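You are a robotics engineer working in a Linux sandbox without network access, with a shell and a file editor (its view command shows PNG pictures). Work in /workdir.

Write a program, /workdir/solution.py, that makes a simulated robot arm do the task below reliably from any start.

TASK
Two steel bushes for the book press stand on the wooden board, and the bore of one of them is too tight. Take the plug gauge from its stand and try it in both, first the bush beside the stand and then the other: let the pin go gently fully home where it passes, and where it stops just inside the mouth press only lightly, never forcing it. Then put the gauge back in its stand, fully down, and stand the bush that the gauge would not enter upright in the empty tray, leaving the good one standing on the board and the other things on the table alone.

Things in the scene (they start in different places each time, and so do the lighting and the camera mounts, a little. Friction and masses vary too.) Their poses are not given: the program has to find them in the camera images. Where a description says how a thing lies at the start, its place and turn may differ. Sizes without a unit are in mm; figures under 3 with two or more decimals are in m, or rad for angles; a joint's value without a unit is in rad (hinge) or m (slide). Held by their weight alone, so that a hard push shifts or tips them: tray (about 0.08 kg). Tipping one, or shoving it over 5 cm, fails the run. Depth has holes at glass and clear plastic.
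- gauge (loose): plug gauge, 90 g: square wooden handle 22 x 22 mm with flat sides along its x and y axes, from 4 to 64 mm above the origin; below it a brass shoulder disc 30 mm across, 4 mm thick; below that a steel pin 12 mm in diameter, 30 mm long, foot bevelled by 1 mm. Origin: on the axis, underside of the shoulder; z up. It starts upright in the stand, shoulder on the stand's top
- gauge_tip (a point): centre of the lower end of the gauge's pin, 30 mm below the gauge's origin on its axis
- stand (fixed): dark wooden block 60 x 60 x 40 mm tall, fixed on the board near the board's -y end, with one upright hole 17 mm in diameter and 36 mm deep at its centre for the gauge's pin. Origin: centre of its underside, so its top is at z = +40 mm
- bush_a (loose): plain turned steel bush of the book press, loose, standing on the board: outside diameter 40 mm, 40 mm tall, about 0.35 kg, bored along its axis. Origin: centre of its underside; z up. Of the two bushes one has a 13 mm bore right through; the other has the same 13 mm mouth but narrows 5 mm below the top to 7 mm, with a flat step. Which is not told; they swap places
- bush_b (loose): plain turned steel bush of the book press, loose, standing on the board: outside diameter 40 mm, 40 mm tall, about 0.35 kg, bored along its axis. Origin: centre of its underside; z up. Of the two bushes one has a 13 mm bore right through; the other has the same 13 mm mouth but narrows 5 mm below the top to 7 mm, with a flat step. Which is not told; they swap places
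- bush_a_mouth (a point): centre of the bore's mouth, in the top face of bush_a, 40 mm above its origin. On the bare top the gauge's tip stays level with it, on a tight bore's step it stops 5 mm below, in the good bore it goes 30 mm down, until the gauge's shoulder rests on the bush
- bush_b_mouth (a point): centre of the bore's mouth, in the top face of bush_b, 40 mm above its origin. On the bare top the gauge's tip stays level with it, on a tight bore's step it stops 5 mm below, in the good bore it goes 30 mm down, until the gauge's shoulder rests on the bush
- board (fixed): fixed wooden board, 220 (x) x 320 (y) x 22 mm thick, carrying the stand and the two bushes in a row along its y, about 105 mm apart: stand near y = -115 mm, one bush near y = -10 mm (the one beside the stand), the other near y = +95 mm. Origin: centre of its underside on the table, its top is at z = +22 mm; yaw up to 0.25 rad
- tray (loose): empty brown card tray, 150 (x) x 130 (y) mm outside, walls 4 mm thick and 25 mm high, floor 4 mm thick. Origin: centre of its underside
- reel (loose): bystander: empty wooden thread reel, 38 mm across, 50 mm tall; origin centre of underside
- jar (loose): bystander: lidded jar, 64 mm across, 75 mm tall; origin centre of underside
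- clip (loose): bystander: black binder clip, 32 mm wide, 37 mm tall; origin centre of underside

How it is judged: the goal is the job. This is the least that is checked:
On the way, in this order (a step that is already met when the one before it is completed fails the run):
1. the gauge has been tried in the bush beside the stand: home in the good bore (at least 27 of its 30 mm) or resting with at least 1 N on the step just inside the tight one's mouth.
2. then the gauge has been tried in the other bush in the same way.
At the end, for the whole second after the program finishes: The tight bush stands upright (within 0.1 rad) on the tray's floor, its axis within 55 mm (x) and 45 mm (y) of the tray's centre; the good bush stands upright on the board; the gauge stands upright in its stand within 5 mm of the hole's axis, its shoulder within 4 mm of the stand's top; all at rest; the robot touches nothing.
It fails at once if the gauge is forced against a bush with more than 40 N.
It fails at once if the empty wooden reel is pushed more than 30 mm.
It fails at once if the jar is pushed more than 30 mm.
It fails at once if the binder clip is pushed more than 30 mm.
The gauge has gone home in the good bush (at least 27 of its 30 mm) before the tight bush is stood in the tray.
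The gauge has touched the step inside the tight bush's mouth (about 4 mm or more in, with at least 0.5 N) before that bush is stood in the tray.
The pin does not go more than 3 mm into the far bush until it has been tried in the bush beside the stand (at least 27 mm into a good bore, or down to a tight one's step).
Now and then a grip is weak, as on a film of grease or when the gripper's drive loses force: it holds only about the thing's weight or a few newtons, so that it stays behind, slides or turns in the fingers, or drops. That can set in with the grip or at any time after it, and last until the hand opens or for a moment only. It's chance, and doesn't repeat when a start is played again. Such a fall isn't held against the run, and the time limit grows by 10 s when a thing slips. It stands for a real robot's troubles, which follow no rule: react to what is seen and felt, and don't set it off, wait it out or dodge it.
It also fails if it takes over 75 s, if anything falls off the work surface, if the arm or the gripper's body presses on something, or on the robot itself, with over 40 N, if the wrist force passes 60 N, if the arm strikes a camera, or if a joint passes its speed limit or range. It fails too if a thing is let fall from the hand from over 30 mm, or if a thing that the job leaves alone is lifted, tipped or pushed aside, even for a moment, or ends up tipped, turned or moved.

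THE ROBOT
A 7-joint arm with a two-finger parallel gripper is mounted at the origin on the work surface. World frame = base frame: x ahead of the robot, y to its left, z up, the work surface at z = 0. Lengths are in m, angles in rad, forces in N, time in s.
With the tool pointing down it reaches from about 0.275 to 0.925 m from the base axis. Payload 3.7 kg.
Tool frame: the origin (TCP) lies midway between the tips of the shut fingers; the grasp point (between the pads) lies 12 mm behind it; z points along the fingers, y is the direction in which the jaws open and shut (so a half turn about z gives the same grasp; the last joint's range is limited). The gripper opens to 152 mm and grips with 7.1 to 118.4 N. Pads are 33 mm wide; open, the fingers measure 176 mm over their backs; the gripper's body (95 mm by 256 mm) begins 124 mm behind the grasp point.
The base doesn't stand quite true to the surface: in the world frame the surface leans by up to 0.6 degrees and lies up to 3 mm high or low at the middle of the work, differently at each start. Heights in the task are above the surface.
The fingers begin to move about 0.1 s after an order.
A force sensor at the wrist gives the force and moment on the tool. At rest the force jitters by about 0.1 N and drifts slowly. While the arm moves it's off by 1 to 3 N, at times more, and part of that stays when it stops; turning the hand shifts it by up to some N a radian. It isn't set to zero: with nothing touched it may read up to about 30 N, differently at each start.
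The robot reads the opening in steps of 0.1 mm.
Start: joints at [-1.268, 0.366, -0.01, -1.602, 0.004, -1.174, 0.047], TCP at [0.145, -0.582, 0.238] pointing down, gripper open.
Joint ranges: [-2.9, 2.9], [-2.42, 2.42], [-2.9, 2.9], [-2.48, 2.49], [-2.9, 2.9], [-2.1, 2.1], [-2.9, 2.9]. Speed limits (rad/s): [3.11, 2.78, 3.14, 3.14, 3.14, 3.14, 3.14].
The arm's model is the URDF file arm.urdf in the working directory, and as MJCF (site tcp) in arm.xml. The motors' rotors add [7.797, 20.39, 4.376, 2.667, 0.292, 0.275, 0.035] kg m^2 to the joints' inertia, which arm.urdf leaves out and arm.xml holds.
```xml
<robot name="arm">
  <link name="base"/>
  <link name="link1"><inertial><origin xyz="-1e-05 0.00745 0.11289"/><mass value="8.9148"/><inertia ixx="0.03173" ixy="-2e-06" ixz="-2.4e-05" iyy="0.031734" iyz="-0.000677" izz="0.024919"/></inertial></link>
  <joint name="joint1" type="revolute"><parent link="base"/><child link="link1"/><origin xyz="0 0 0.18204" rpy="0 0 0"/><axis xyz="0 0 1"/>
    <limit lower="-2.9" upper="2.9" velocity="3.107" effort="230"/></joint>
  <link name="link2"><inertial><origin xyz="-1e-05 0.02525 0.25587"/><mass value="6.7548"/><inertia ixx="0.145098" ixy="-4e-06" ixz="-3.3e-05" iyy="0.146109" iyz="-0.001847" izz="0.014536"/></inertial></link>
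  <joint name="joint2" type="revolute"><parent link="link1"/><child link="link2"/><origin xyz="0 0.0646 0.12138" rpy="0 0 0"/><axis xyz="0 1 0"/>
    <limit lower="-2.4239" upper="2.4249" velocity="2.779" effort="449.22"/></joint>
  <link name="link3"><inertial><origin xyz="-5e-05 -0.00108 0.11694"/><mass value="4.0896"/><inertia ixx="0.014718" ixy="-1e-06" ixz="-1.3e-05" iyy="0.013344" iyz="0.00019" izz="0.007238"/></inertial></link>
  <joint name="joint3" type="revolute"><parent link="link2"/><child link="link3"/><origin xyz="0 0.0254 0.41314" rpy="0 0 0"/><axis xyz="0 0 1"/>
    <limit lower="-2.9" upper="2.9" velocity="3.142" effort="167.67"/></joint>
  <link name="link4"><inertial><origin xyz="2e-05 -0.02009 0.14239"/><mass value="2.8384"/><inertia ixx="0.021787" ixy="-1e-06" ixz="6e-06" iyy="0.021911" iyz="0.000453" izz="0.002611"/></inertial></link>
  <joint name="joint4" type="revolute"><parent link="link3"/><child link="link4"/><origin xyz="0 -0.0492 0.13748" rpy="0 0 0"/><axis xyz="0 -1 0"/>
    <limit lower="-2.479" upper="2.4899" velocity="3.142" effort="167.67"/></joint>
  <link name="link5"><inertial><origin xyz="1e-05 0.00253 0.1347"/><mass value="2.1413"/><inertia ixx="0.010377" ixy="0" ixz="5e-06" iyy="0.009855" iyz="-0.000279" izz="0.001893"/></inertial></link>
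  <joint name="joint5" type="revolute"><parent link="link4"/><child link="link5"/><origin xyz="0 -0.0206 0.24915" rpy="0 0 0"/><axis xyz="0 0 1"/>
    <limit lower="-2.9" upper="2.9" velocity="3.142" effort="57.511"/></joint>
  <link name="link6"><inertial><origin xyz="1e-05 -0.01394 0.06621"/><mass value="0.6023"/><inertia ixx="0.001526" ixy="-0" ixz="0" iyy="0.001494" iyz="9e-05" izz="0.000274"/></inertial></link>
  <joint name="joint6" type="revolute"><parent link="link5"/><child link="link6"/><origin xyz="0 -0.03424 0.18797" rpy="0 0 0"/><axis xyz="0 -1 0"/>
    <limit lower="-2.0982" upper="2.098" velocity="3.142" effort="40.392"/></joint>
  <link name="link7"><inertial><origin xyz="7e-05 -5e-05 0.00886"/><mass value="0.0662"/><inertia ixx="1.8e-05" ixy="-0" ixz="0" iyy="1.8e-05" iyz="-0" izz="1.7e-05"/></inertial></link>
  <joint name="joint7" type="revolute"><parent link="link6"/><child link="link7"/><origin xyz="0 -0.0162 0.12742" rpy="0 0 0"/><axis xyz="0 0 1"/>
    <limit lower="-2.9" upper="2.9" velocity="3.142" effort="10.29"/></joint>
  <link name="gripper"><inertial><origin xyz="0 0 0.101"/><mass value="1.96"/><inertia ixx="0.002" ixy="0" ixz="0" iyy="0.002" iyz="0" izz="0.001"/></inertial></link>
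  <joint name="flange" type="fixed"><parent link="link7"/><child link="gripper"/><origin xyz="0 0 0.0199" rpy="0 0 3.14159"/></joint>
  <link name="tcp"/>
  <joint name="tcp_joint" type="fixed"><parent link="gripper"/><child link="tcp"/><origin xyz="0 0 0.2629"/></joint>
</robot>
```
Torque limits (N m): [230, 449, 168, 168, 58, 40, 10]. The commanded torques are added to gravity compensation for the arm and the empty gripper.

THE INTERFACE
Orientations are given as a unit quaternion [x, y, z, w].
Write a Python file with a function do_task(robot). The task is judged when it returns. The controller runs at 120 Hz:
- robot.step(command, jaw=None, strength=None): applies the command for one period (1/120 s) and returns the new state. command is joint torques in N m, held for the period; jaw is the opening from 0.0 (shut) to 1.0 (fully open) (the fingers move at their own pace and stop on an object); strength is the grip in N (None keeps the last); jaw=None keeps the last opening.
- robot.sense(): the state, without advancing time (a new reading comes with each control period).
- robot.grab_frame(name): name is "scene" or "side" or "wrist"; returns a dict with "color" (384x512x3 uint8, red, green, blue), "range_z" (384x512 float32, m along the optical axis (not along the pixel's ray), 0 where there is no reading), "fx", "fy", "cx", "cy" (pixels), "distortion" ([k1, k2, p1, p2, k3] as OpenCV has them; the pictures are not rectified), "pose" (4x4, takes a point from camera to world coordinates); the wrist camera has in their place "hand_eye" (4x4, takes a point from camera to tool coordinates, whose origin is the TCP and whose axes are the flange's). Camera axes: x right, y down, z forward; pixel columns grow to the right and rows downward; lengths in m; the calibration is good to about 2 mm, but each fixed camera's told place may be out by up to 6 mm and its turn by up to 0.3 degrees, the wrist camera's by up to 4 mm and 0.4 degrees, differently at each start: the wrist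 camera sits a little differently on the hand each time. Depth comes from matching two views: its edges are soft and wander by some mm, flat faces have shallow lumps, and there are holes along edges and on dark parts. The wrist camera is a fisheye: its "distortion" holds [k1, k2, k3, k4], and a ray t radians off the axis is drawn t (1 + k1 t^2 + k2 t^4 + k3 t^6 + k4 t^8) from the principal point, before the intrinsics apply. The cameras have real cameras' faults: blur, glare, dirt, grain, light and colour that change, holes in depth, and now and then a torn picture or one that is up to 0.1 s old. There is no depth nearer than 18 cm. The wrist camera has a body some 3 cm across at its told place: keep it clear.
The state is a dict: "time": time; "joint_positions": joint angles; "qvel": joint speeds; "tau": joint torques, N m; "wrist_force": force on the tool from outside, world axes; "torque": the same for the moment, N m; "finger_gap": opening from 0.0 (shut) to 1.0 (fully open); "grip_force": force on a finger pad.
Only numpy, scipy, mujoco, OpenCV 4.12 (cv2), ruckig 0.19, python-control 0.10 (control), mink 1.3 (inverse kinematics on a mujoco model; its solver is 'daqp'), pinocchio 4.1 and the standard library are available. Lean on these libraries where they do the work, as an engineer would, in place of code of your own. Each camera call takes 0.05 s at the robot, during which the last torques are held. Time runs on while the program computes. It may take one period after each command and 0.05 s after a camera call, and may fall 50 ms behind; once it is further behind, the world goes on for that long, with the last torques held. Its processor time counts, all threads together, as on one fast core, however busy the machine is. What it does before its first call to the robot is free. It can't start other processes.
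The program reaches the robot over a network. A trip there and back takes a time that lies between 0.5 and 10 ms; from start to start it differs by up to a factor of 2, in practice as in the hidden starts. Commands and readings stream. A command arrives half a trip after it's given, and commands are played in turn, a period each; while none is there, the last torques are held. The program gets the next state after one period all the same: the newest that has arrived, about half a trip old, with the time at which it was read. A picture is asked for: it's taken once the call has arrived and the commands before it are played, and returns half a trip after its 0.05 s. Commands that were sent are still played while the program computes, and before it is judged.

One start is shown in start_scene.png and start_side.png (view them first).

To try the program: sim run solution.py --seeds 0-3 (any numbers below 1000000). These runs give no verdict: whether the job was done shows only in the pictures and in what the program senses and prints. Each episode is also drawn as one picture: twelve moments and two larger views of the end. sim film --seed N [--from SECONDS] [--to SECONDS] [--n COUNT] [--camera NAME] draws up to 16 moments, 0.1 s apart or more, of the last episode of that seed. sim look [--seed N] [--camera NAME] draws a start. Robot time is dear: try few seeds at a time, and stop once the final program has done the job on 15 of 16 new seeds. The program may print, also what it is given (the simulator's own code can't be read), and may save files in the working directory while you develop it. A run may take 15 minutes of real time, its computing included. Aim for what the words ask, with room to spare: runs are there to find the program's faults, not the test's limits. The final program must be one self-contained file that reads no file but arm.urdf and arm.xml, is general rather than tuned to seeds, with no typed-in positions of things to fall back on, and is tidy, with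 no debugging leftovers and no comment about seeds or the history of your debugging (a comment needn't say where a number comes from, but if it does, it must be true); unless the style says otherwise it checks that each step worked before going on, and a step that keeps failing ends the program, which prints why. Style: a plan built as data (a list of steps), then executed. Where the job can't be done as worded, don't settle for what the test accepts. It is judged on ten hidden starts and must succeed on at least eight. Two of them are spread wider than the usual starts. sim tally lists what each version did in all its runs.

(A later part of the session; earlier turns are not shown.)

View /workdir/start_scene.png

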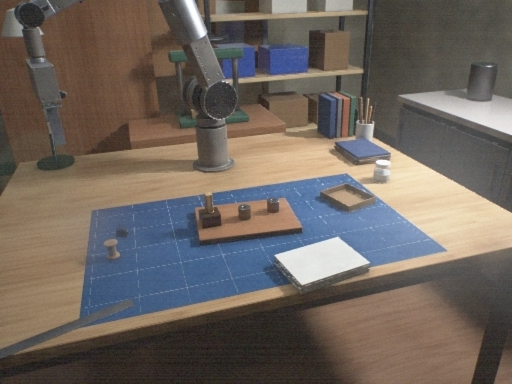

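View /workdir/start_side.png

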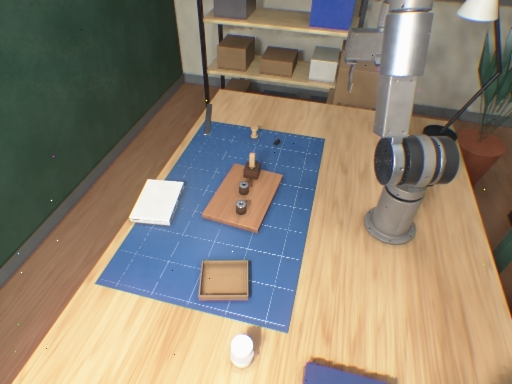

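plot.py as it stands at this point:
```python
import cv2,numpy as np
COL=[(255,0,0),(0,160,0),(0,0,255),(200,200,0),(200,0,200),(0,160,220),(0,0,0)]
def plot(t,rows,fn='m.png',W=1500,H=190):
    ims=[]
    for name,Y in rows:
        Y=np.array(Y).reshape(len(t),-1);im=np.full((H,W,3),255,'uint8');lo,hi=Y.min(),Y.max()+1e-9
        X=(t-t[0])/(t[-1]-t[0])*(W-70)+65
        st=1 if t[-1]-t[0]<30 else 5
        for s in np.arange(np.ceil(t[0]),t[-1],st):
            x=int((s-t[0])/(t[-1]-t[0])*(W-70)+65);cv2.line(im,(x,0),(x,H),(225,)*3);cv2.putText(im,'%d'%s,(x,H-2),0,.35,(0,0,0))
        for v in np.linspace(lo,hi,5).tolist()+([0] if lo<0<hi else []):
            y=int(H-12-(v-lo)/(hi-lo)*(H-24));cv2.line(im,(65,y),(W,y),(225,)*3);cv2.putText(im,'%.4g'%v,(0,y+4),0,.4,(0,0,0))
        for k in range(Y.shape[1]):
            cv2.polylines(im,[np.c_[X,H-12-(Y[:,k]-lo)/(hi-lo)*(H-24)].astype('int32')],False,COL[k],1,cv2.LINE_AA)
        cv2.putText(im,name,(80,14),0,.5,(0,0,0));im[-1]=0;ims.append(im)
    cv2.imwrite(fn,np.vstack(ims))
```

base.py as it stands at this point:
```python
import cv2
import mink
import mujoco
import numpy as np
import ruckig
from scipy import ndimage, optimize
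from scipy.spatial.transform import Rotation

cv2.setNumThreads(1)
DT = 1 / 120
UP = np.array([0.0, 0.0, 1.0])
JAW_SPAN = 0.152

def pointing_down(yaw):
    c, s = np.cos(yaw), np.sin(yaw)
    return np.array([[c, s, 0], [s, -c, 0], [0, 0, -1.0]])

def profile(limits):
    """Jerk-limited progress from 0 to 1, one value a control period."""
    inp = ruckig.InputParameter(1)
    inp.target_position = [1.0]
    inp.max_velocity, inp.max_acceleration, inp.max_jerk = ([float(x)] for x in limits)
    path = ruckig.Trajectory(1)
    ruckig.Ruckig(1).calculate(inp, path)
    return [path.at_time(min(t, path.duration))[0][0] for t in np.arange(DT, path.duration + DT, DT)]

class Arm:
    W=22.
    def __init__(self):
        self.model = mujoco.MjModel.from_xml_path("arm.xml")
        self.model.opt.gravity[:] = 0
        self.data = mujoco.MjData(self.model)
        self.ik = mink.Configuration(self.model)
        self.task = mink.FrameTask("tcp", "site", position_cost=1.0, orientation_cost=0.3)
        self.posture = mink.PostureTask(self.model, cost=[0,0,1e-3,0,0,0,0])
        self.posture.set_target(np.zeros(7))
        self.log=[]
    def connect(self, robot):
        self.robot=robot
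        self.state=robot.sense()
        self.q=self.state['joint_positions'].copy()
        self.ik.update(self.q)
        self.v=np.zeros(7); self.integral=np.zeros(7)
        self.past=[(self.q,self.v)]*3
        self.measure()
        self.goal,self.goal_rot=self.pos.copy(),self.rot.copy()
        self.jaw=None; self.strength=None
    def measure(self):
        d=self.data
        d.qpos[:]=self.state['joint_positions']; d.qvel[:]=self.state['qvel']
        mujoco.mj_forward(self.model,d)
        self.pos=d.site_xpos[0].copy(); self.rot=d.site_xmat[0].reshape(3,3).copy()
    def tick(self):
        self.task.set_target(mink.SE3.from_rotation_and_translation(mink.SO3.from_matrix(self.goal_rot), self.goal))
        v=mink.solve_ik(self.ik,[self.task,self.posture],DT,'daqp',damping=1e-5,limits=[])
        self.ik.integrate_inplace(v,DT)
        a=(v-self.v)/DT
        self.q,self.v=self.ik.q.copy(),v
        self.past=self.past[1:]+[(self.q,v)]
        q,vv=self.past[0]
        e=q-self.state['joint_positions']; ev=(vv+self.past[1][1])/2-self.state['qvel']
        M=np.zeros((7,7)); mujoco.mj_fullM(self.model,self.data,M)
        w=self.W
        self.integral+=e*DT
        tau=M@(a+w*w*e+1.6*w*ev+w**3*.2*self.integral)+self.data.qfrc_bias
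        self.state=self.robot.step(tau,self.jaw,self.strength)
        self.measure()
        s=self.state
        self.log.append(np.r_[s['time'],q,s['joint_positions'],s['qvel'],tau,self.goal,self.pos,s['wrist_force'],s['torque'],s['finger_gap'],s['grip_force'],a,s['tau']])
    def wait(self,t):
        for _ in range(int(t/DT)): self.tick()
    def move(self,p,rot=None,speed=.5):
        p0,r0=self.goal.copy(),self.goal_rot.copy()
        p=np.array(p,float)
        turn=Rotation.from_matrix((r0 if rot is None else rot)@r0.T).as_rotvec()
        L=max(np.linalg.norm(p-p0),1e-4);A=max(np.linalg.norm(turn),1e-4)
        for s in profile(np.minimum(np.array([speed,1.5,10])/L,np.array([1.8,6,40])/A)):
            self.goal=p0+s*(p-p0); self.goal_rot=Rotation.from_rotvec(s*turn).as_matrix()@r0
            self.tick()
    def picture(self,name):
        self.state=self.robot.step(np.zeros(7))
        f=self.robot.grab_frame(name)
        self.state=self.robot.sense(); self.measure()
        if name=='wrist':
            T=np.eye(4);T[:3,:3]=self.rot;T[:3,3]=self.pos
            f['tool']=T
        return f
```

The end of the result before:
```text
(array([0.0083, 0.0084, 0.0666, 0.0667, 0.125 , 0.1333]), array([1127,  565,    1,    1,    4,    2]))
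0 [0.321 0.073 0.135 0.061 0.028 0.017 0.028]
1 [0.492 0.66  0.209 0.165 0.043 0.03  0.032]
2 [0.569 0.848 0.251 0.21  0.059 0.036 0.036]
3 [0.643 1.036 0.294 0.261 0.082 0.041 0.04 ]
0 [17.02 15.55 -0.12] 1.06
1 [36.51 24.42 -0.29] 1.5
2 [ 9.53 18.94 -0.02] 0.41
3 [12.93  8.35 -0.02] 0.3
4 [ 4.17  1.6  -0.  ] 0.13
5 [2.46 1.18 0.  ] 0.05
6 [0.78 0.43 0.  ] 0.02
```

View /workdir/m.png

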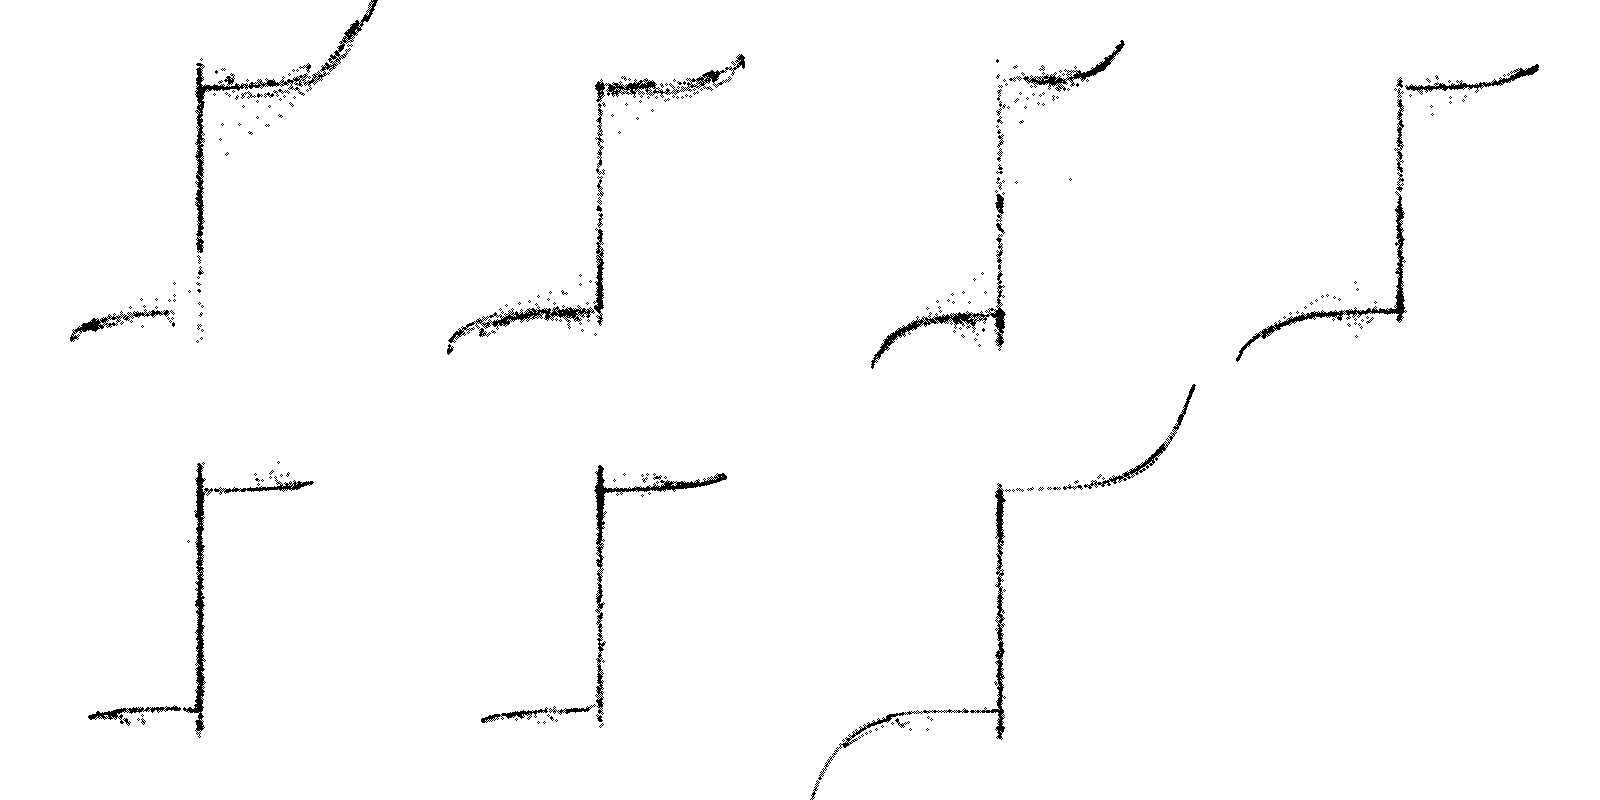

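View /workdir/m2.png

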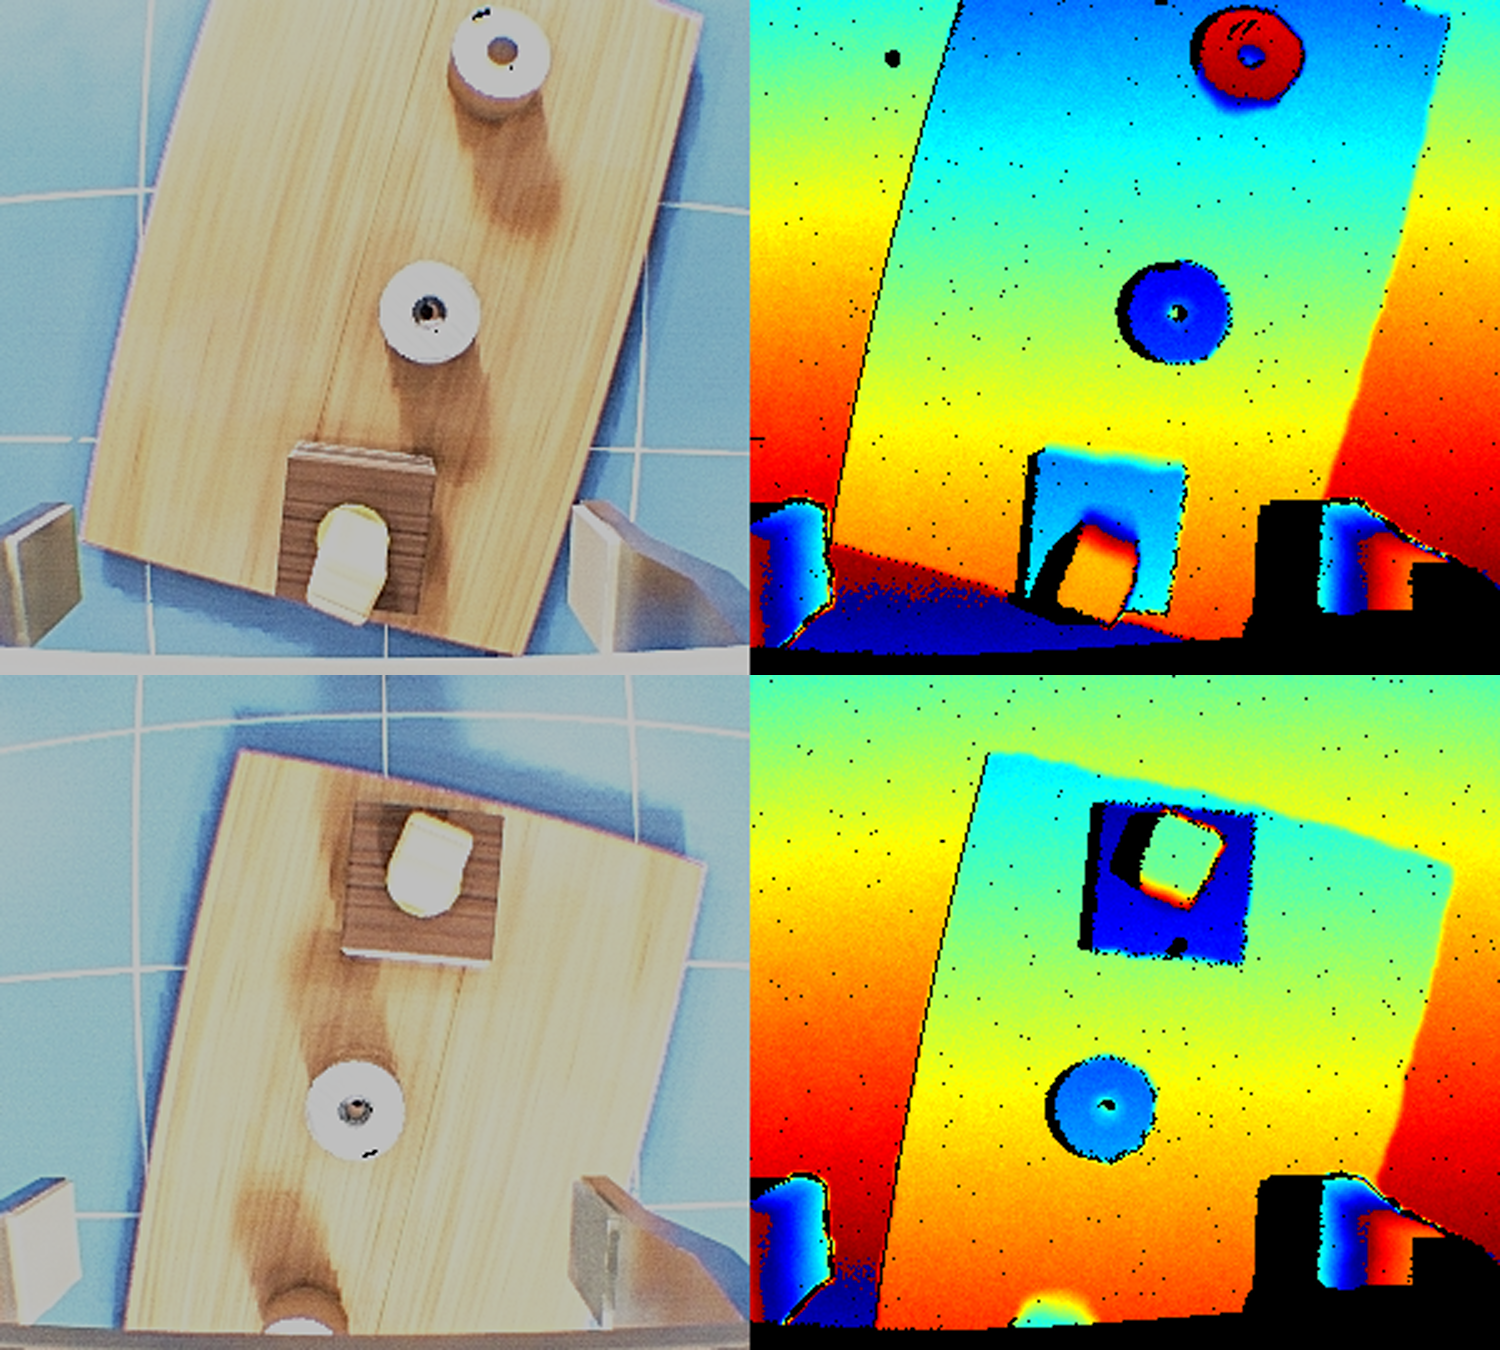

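```bash
cd /workdir; cat > t2.py <<'E'
from plot import *;import pickle
F,L=pickle.load(open('d/p1.pkl','rb'))
k=(L[:,0]>11.3);L=L[k]
plot(L[:,0],[('v2',L[:,16]),('tau2',L[:,23]),('v5',L[:,19]),('tau5',L[:,26]),('v6',L[:,20]),('tau6',L[:,27]),('F',L[:,35:38]-L[0,35:38])])
E
python t2.py
```

View /workdir/m.png

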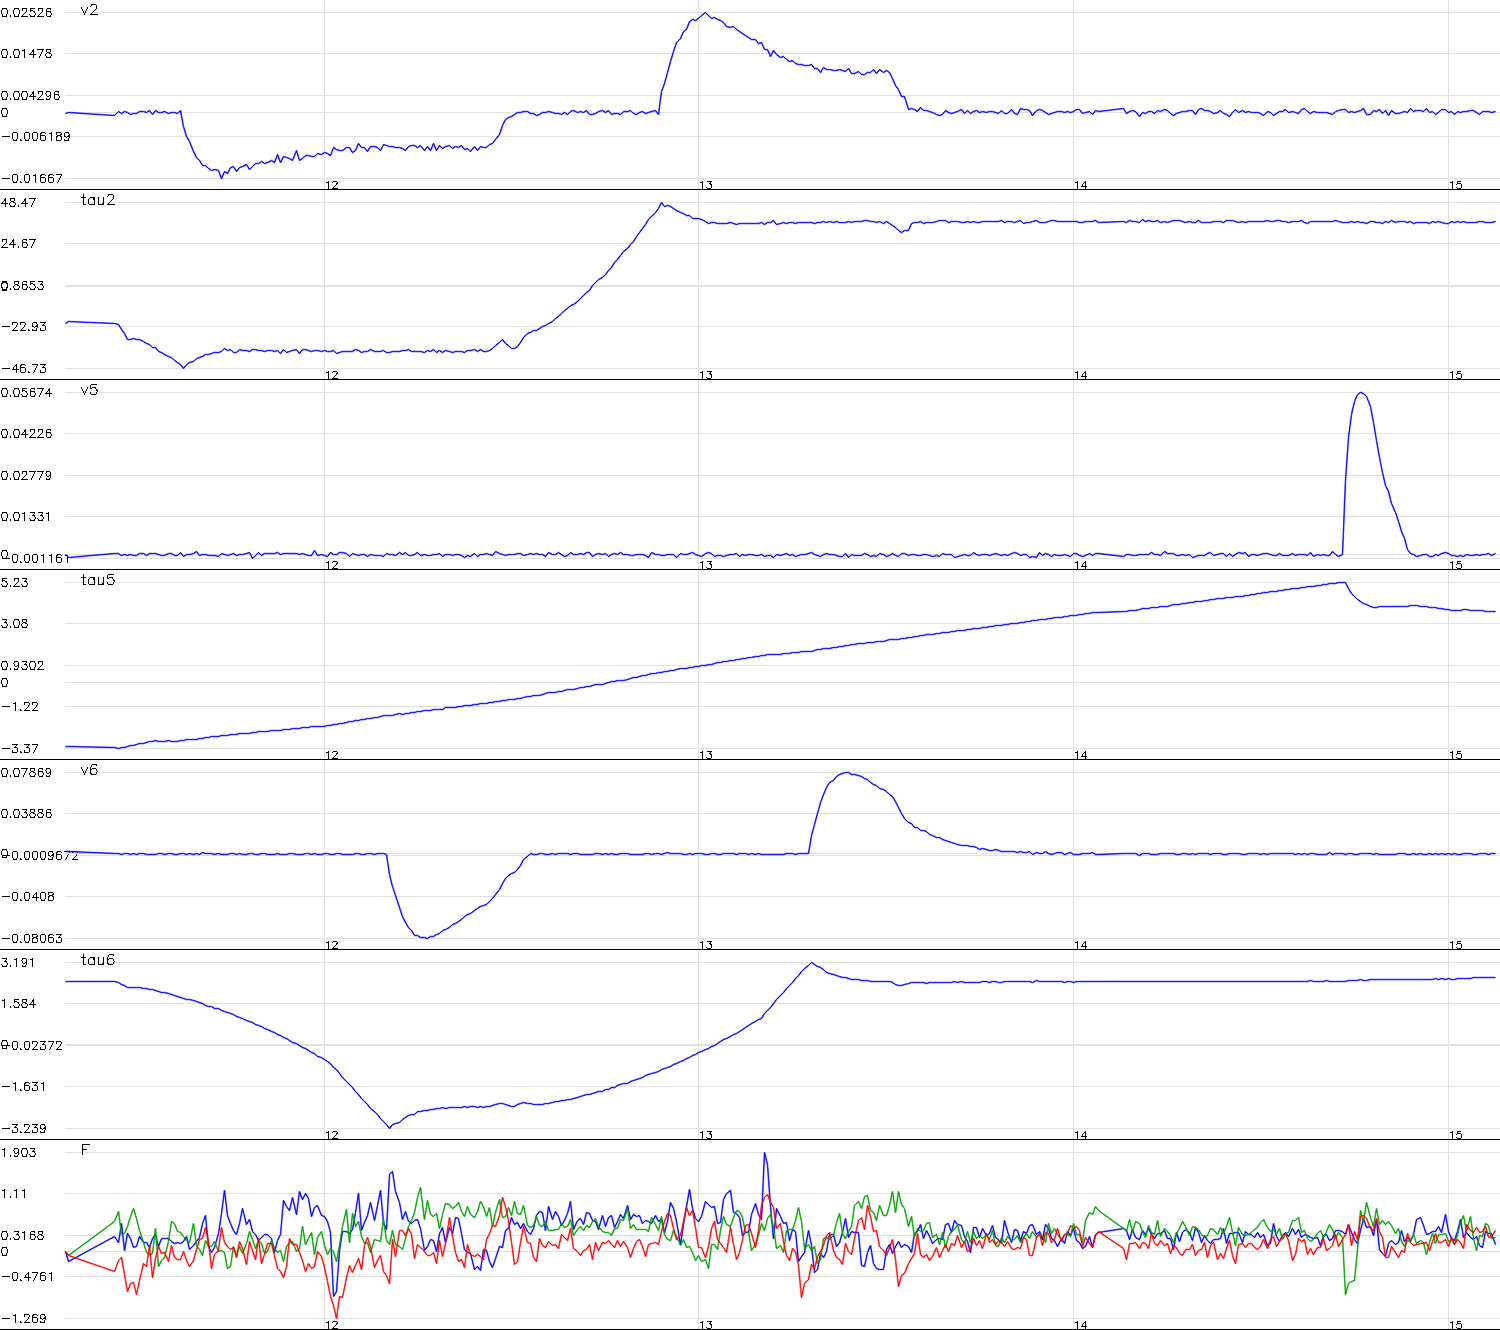

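```bash
cd /workdir; cat > p_arm.py <<'E'
# ---------------------------------------------------------------- the arm

def profile(speed, acceleration, jerk):
    """Jerk-limited progress from 0 to 1, one value a control period."""
    move = ruckig.InputParameter(1)
    move.target_position = [1.0]
    move.max_velocity, move.max_acceleration, move.max_jerk = [speed], [acceleration], [jerk]
    path = ruckig.Trajectory(1)
    ruckig.Ruckig(1).calculate(move, path)
    times = np.minimum(np.arange(DT, path.duration + DT, DT), path.duration)
    return [path.at_time(t)[0][0] for t in times]


class Friction:
    """Joint friction (dry and viscous), learnt while the arm moves, and the torque that cancels it."""

    DRY = np.array([17.0, 36.0, 9.5, 13.0, 4.2, 2.5, 0.8])
    VISCOUS = np.array([15.0, 24.0, 19.0, 8.0, 1.6, 1.2, 0.4])
    BAND = np.array([1.5, 1.5, 3.0, 2.5, 4.0, 4.0, 12.0]) * 1e-3

    def __init__(self):
        self.fit = np.stack([self.DRY, self.VISCOUS], 1)
        self.normal = np.tile(np.diag([3.0, 0.1]), (7, 1, 1))
        self.moment = np.einsum("jab,jb->ja", self.normal, self.fit)
        self.nudge = np.zeros(7)

    def learn(self, speed, lost_torque):
        terms = np.stack([np.sign(speed), speed], 1) * (np.abs(speed) > 0.03)[:, None]
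        self.normal += terms[:, :, None] * terms[:, None, :]
        self.moment += terms * lost_torque[:, None]
        self.fit = np.linalg.solve(self.normal, self.moment[..., None])[..., 0]

    def torque(self, planned_speed, error, speed):
        wish = np.clip((planned_speed + 15 * error) / self.BAND, -1, 1)
        stuck = (np.abs(speed) < 0.0015) & (np.abs(wish) == 1)
        self.nudge = np.where(stuck, np.minimum(self.nudge + 6 * DT, 0.45), 0.5 * self.nudge)
        return self.fit[:, 0] * wish * (0.95 + self.nudge) + self.fit[:, 1] * planned_speed


class Arm:
    """Computed-torque servo that makes the tool follow `goal` and `goal_rot`."""

    BANDWIDTH = 26.0

    def __init__(self, robot):
        self.model = mujoco.MjModel.from_xml_path("arm.xml")
        self.data = mujoco.MjData(self.model)
        self.inertia = np.zeros((7, 7))
        self.gravity = np.zeros(7)
        self.friction = Friction()
        self.ik = mink.Configuration(self.model)
        self.reach = mink.FrameTask("tcp", "site", position_cost=1.0, orientation_cost=0.3)
        self.elbow = mink.PostureTask(self.model, cost=[0, 0, 3e-4, 0, 0, 0, 0])
        self.elbow.set_target(np.zeros(7))
        self.robot = robot
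        self.read(robot.sense())
        self.ik.update(self.state["joint_positions"])
        self.planned = [(self.ik.q, np.zeros(7))] * 3
        self.integral = np.zeros(7)
        self.goal, self.goal_rot = self.pos.copy(), self.rot.copy()
        self.force = np.array(self.state["wrist_force"])
        self.jaw, self.strength = 1.0, None

    def read(self, state):
        self.state, data = state, self.data
        data.qpos[:], data.qvel[:] = state["joint_positions"], 0
        mujoco.mj_forward(self.model, data)
        self.gravity[:] = data.qfrc_bias
        data.qvel[:] = state["qvel"]
        mujoco.mj_forward(self.model, data)
        mujoco.mj_fullM(self.model, data, self.inertia)
        self.pos, self.rot = data.site_xpos[0].copy(), data.site_xmat[0].reshape(3, 3).copy()

    def tick(self):
        """Run one control period."""
        self.reach.set_target(mink.SE3.from_rotation_and_translation(mink.SO3.from_matrix(self.goal_rot), self.goal))
        speed = mink.solve_ik(self.ik, [self.reach, self.elbow], DT, "daqp", damping=1e-5, limits=[])
        self.ik.integrate_inplace(speed, DT)
        self.planned = self.planned[1:] + [(self.ik.q, speed)]
        (due, speed0), (_, speed1), _ = self.planned
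        before, w = self.state, self.BANDWIDTH
        error = due - before["joint_positions"]
        self.integral = 0.98 * self.integral + error * DT
        wanted = ((speed - speed1) / DT + w * w * (error + 3 * self.integral)
                  + 1.4 * w * ((speed0 + speed1) / 2 - before["qvel"]))
        torque = (self.inertia @ wanted + self.data.qfrc_bias - self.gravity
                  + self.friction.torque((speed + speed1) / 2, error, before["qvel"]))
        self.read(self.robot.step(torque, self.jaw, self.strength))
        now = self.state
        self.force += 0.35 * (now["wrist_force"] - self.force)
        if abs(now["time"] - before["time"] - DT) < 0.1 * DT:
            inertial = self.inertia @ (now["qvel"] - before["qvel"]) / DT
            self.friction.learn(now["qvel"], now["tau"] - self.data.qfrc_bias - inertial)

    def wait(self, seconds):
        for _ in range(round(seconds / DT)):
            self.tick()

    def move(self, pos, rot=None, speed=0.5):
        start, start_rot = self.goal.copy(), self.goal_rot.copy()
        shift = np.asarray(pos) - start
        turn = Rotation.from_matrix((start_rot if rot is None else rot) @ start_rot.T).as_rotvec()
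        limits = np.minimum(np.array([speed, min(1.5,speed*8), min(10,speed*80)]) / max(np.linalg.norm(shift), 1e-4),
                            np.array([1.9, 6.0, 40.0]) / max(np.linalg.norm(turn), 1e-4))
        for s in profile(*limits):
            self.goal = start + s * shift
            self.goal_rot = Rotation.from_rotvec(s * turn).as_matrix() @ start_rot
            self.tick()

    def picture(self,name):
        self.robot.step(np.zeros(7))
        f=self.robot.grab_frame(name)
        self.read(self.robot.sense())
        if name=='wrist':
            T=np.eye(4);T[:3,:3]=self.rot;T[:3,3]=self.pos
            f['tool']=T
        return f
E
sed -n '1,/^def profile/p' base.py | head -n -1 > p_head.py
cat > fake.py <<'E'
import mujoco,numpy as np
class Fake:
    def __init__(s,seed=0,delay=0):
        s.r=np.random.default_rng(seed);s.m=m=mujoco.MjModel.from_xml_path('arm.xml');m.opt.gravity[:]=0;m.opt.timestep=1/960;m.opt.noslip_iterations=5
        s.g=mujoco.MjModel.from_xml_path('arm.xml');s.gd=mujoco.MjData(s.g)
        s.fc=np.array([17.0, 36.0, 9.5, 13.0, 4.2, 2.5, 0.8])*s.r.uniform(.6,1.4,7)
        m.dof_damping[:]=np.array([15.0, 24.0, 19.0, 8.0, 1.6, 1.2, 0.4])*s.r.uniform(.6,1.4,7)
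        m.dof_solimp[:,:2]=.999;m.dof_solref[:,0]=.003
        s.d=mujoco.MjData(m);s.d.qpos[:]=[-1.268, 0.366, -0.01, -1.602, 0.004, -1.174, 0.047];s.st=np.ones(7);s.delay=delay;s.H=[];s.sub(np.zeros(7),24);s.log=[]
    def sub(s,u,n):
        for _ in range(n):
            mv=abs(s.d.qvel)>5e-4;s.st+=np.where(mv,-s.st/.03,(1-s.st)/.05)/960
            s.m.dof_frictionloss[:]=s.fc*(1+.3*s.st);s.d.qfrc_applied[:]=u;mujoco.mj_step(s.m,s.d)
            s.H=s.H[-30:]+[(s.d.time,s.d.qpos.copy(),s.d.qvel.copy(),u.copy())]
    def sense(s):
        t,q,v,u=s.H[-1-s.delay];s.gd.qpos[:]=q;mujoco.mj_forward(s.g,s.gd)
        return dict(time=t,joint_positions=q+s.r.normal(0,5e-6,7),qvel=v+s.r.normal(0,5e-4,7),tau=u+s.gd.qfrc_bias,wrist_force=np.zeros(3),finger_gap=1.,grip_force=0)
    def step(s,u,jaw=None,strength=None):
        s.sub(u,8);s.u=u;return s.sense()
E
cat > t3.py <<'E'
import sys
from plot import *;from fake import *
exec(open('p_head.py').read()+open('p_arm.py').read())
rows=[]
for seed,delay in((0,0),(1,8),(2,12),(3,16)):
    r=Fake(seed,delay);a=Arm(r);L=[];t0=a.tick;G=[a.goal]*3
    def tk():
        t0();G.append(a.goal.copy());L.append(np.r_[a.state['time'],1e3*(G[-2]-a.pos),r.u/r.fc])
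    a.tick=tk
    a.move([.55,-.1,.15],pointing_down(-1.57));a.wait(.3);a.move([.55,-.15,.15],pointing_down(0));a.move([.55,-.15,.15],pointing_down(1.57));a.wait(.3)
    a.move([.55,-.1,.1]);a.wait(.3);a.move([.55,-.1,.09],speed=.006);a.wait(.3);a.move([.5505,-.1,.09],speed=.006);a.wait(.3);a.move([.5505,-.101,.09],speed=.006);a.wait(.3);a.move([.5505,-.101,.07],speed=.02);a.wait(.5)
    L=np.array(L);print(a.friction.fit[:,0]/r.fc)
    rows+=[('err',np.clip(L[:,1:4],-.6,.6)),('u',np.clip(L[:,4:],-2,2))]
plot(L[:,0],rows,H=170)
E
python t3.py
```

View /workdir/m.png

```text
[1.00022706 1.0063586  1.0127742  1.01147303 0.99340071 0.99635494
 1.00116119]
[1.00145783 0.99145394 1.00253589 0.9989839  1.01044392 1.0074342
 1.00354003]
[1.00228173 1.0244311  0.99810811 1.00928261 1.00220998 1.00424307
 1.00806816]
[1.00428011 1.01805321 0.99976237 1.00471004 1.02237254 1.027334
 1.00666072]
```

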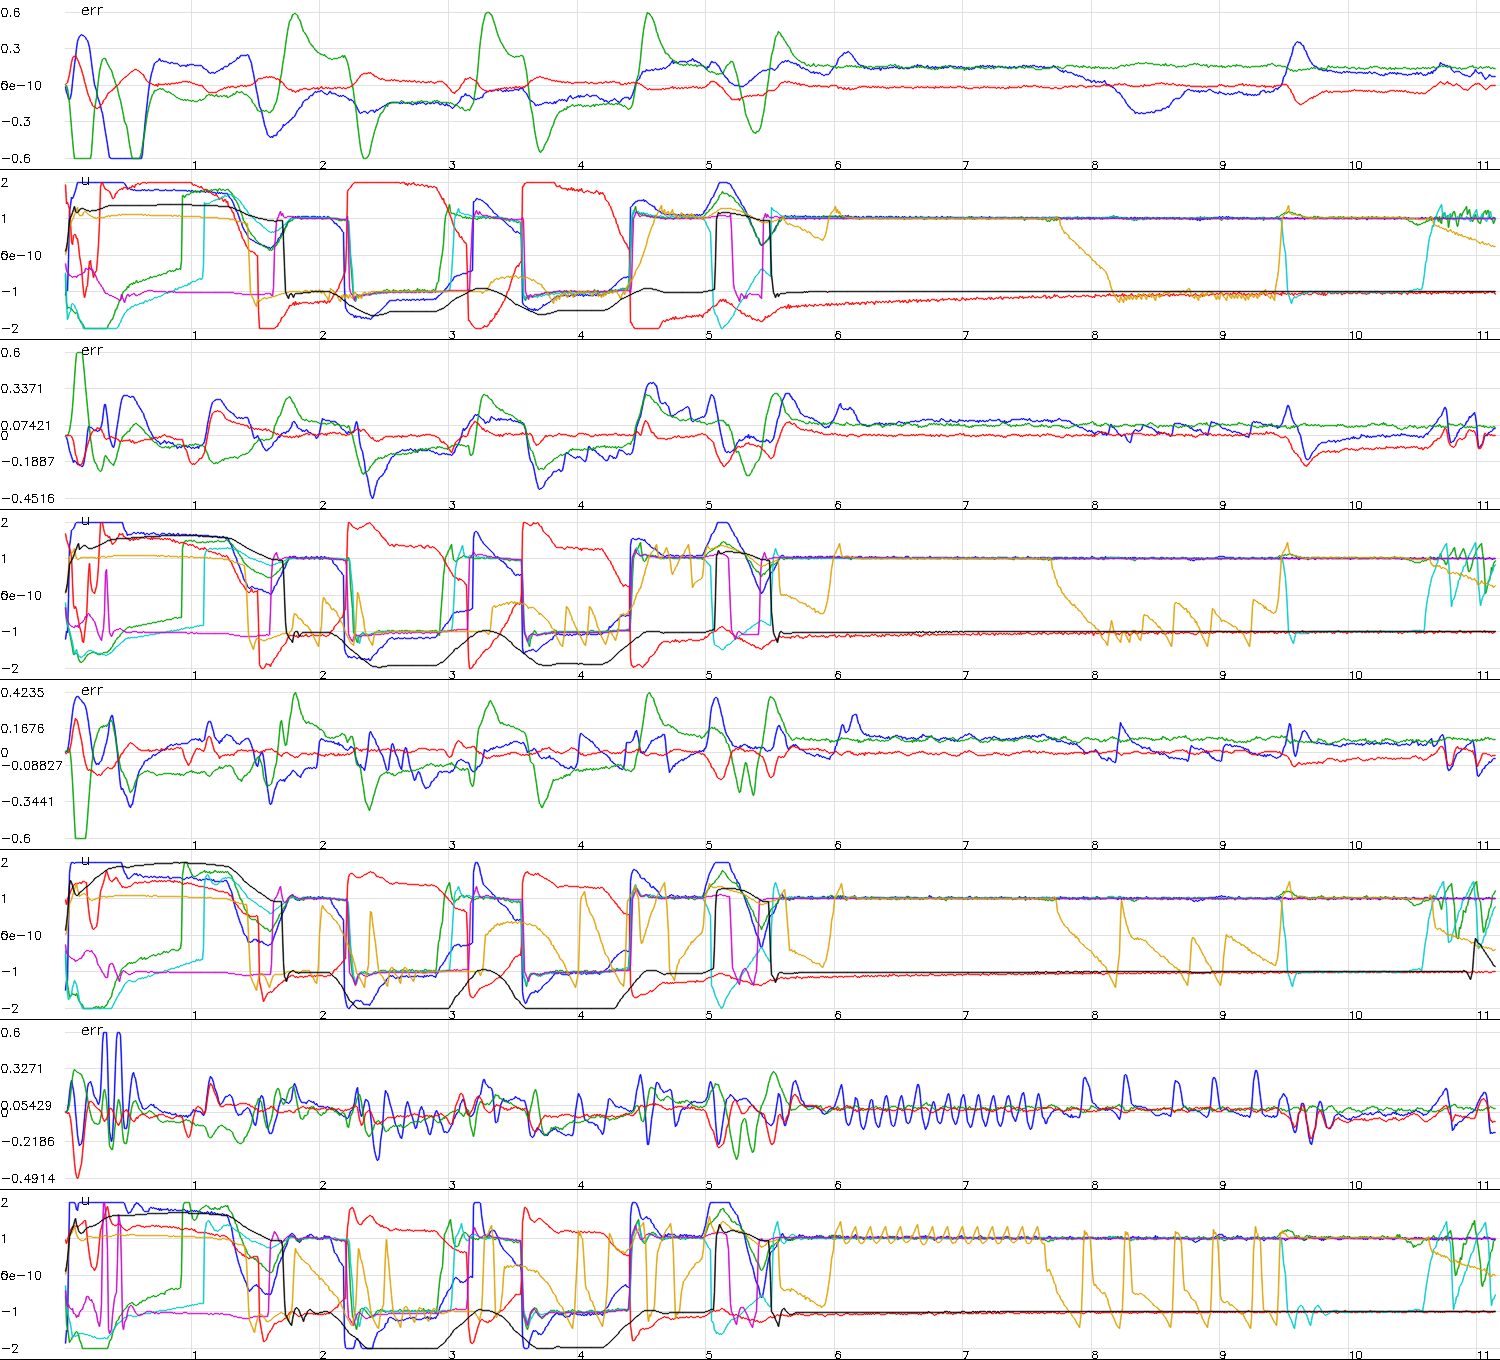

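```bash
cd /workdir; python - <<'E'
s=open('p_arm.py').read()
s=s.replace("cost=[0, 0, 3e-4, 0, 0, 0, 0])\n        self.elbow.set_target(np.zeros(7))","cost=[0, 0, 0.05, 0, 0, 0, 0])").replace("""        self.planned = [(self.ik.q""","""        self.elbow.set_target(self.ik.q)
        self.planned = [(self.ik.q""").replace("0.95 + self","0.98 + self")
open('p_arm.py','w').write(s)
E
cat > t4.py <<'E'
import pickle
exec(open('p_head.py').read())
F,L=pickle.load(open('d/p1.pkl','rb'))
f=F[3];K=np.array([[f['fx'],0,f['cx']],[0,f['fy'],f['cy']],[0,0,1]])
u,v=np.meshgrid(np.arange(512.),np.arange(384.))
xy=cv2.fisheye.undistortPoints(np.stack([u,v],-1).reshape(-1,1,2),K,f['distortion']).reshape(-1,2)
rays=np.c_[xy,np.ones(len(xy))]
def proj(f,P):
    T=f['tool']@f['hand_eye'];C=(P-T[:3,3])@T[:3,:3]
    return cv2.fisheye.projectPoints(C.reshape(-1,1,3),np.zeros(3),np.zeros(3),K,f['distortion'])[0].reshape(P.shape[:-1]+(2,))
ims=[];obs=[]
for i,f in enumerate(F[2:16]):
    T=f['tool']@f['hand_eye'];d=f['range_z'].ravel();P=(rays*d[:,None])[d>0]@T[:3,:3].T+T[:3,3]
    B=P[(abs(P[:,2]-.022)<.009)&(abs(P[:,0]-.58)<.15)&(abs(P[:,1]+.14)<.17)][::5]
    k=np.ones(len(B),bool);A=np.c_[B[:,:2]-[.6,-.14],np.ones(len(B))]
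    for _ in range(4):
        c=np.linalg.lstsq(A[k],B[k,2],rcond=None)[0];r=A@c-B[:,2];k=abs(r)<2.5*r[k].std()
    h=P[:,2]-((P[:,:2]-[.6,-.14])@c[:2]+c[2])
    s='%d tilt %s z %.1f sd %.2f'%(i,(c[:2]*1e3).round(1),c[2]*1e3,r[k].std()*1e3)
    for j,g in enumerate(([.595,-.172],[.62,-.06])):
        g=np.array(g)
        for _ in range(3):
            k=(abs(h-.04)<.004)&(np.linalg.norm(P[:,:2]-g,axis=1)<.03)
            if k.sum()<50:break
            g=P[k,:2].mean(0)
        if k.sum()<400:continue
        z=np.median(P[k,2]);g0=g.copy()
        an=np.linspace(0,2*np.pi,90,endpoint=False);D=np.c_[np.cos(an),np.sin(an)];rr=np.arange(.0165,.0235,.0002)
        for _ in range(3):
            Q=g+rr[None,:,None]*D[:,None];Q=np.dstack([Q,np.full(Q.shape[:2],z)]);uv=proj(f,Q).astype('f4')
            S=cv2.remap(f['color'].astype('f4'),uv[...,0],uv[...,1],cv2.INTER_CUBIC)
            G=np.linalg.norm(ndimage.gaussian_filter1d(S,2,1,order=1),axis=2);e=rr[G.argmax(1)]
            A=np.c_[D,np.ones(90)];o=optimize.least_squares(lambda x:(A@x-e)*1e3,[0,0,.02],loss='cauchy',f_scale=.3,x_scale=1e-3);g=g+o.x[:2]
        s+=' | %s z %.1f h %.1f r %.2f mad %.2f dd %s'%((g*1e3).round(2),z*1e3,np.median(h[k])*1e3,o.x[2]*1e3,np.median(abs(o.fun)),((g0-g)*1e3).round(1))
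        obs.append((i,j,f['tool'],np.linalg.inv(T)@np.r_[g,z,1]))
    print(s)
def res(x,w=1):
    E=np.eye(4);E[:3,:3]=Rotation.from_rotvec(x[:3]*1e-3).as_matrix();E[:3,3]=x[3:6]*1e-3
    r=[((t@f['hand_eye']@E@p)[:3]*1e3-x[6+3*j:9+3*j])/[.2,.2,.6] for i,j,t,p in obs]
    return np.r_[np.ravel(r),x[:6]/[5,5,5,3,3,3]]
o=optimize.least_squares(res,np.zeros(12));print(o.x.round(2));print((o.fun[:-6].reshape(-1,3)*[.2,.2,.6]).round(2))
E
python t4.py
```

```text
0 tilt [-2.  10.8] z 25.1 sd 0.89 | [ 610.18 -177.29] z 64.0 h 39.4 r 19.94 mad 0.25 dd [-0.1 -0.2] | [636.13 -69.72] z 65.4 h 39.6 r 19.92 mad 0.35 dd [ 0.  -0.9]
1 tilt [-5.7  3.9] z 24.7 sd 0.79 | [ 614.5 -180.9] z 64.2 h 39.6 r 19.83 mad 0.13 dd [-0.7 -0.5] | [640.95 -73.78] z 64.6 h 39.8 r 19.62 mad 0.20 dd [-0.7 -1.6]
2 tilt [-5.7  3.7] z 24.8 sd 0.78 | [ 614.47 -180.9 ] z 64.3 h 39.8 r 19.81 mad 0.11 dd [-0.6 -0.2] | [640.97 -73.66] z 64.5 h 39.7 r 19.59 mad 0.28 dd [-0.3 -2.2]
3 tilt [-5.8  3.8] z 24.9 sd 0.76 | [ 614.82 -180.27] z 64.4 h 39.7 r 19.49 mad 0.21 dd [-0.5  3.9] | [641.17 -72.82] z 64.8 h 39.8 r 19.75 mad 0.24 dd [-0.5 -1. ]
4 tilt [-6.   3.6] z 25.0 sd 0.75 | [ 614.85 -180.27] z 64.4 h 39.6 r 19.49 mad 0.22 dd [-0.9  4.2] | [641.16 -72.8 ] z 64.7 h 39.8 r 19.77 mad 0.27 dd [-0.9 -0.6]
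5 tilt [-1.9 11. ] z 25.1 sd 0.76 | [ 611.18 -178.24] z 64.5 h 39.9 r 19.99 mad 0.12 dd [0.3 0.4] | [637.63 -71.35] z 65.5 h 39.7 r 19.62 mad 0.17 dd [ 1.5 -1.5]
6 tilt [-1.6 11.1] z 25.1 sd 0.77 | [ 611.16 -178.25] z 64.5 h 39.8 r 19.97 mad 0.13 dd [0.5 0.5] | [637.73 -71.23] z 65.5 h 39.7 r 19.56 mad 0.16 dd [-0.2 -0.5]
7 tilt [-2.2 10.6] z 24.5 sd 0.78 | [ 611.46 -177.68] z 63.8 h 39.6 r 19.64 mad 0.17 dd [-0.2  1. ] | [637.93 -70.18] z 65.0 h 39.8 r 19.96 mad 0.27 dd [-0.3  0.6]
8 tilt [-1.6 10.6] z 24.5 sd 0.75 | [ 611.48 -177.72] z 63.7 h 39.5 r 19.63 mad 0.14 dd [-0.1  1.4] | [637.9  -70.26] z 65.0 h 39.8 r 19.90 mad 0.22 dd [-0.1  0.5]
9 tilt [4.5 6.9] z 24.9 sd 0.77 | [ 613.98 -174.82] z 64.5 h 39.8 r 19.91 mad 0.22 dd [ 0.6 -0.8]
10 tilt [4.9 7.1] z 24.9 sd 0.77 | [ 614.   -174.74] z 64.5 h 39.8 r 19.87 mad 0.22 dd [ 0.3 -0.7]
11 tilt [5.  7.3] z 24.7 sd 0.77 | [ 614.19 -174.4 ] z 64.4 h 39.8 r 19.71 mad 0.19 dd [0.6 1.4] | [640.53 -66.8 ] z 65.3 h 39.9 r 19.87 mad 0.23 dd [ 0.5 -0.5]
12 tilt [5.1 6.8] z 24.7 sd 0.78 | [ 614.23 -174.49] z 64.4 h 39.8 r 19.69 mad 0.18 dd [0.3 1.3] | [640.57 -66.94] z 65.3 h 39.9 r 19.81 mad 0.28 dd [ 0.7 -0.7]
13 tilt [5.  7.1] z 24.7 sd 0.79 | [ 614.27 -174.5 ] z 64.3 h 39.8 r 19.63 mad 0.27 dd [0.1 1.3] | [640.58 -66.87] z 65.2 h 39.8 r 19.84 mad 0.25 dd [-1.1 -0.7]
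[ 7.8900e+00  4.5300e+00  4.1100e+00 -2.0000e+00 -1.3000e-01 -1.9600e+00
  6.1424e+02 -1.7766e+02  6.6210e+01  6.4093e+02 -7.0320e+01  6.7010e+01]
[[-0.26 -0.06  0.5 ]
 [-0.68  0.1   0.69]
 [-0.07 -0.2  -0.06]
 [ 0.01 -0.51  0.57]
 [-0.11 -0.2   0.09]
 [ 0.04 -0.39  0.47]
 [-0.07  0.42 -0.79]
 [-0.07  0.45 -0.24]
 [-0.05  0.43 -0.8 ]
 [-0.08  0.47 -0.28]
 [ 0.09 -0.3   0.06]
 [ 0.19 -0.83 -0.18]
 [ 0.07 -0.32 -0.01]
 [ 0.29 -0.71 -0.12]
 [ 0.01  0.29 -0.11]
 [ 0.12  0.37 -0.03]
 [ 0.03  0.25 -0.2 ]
 [ 0.09  0.29 -0.03]
 [ 0.12 -0.3  -0.22]
 [ 0.13 -0.22 -0.18]
 [-0.01  0.13  0.58]
 [-0.01  0.32 -0.24]
 [ 0.03  0.05  0.61]
 [ 0.03  0.18 -0.25]
 [ 0.09  0.04  0.52]
 [ 0.06  0.25 -0.35]]
```

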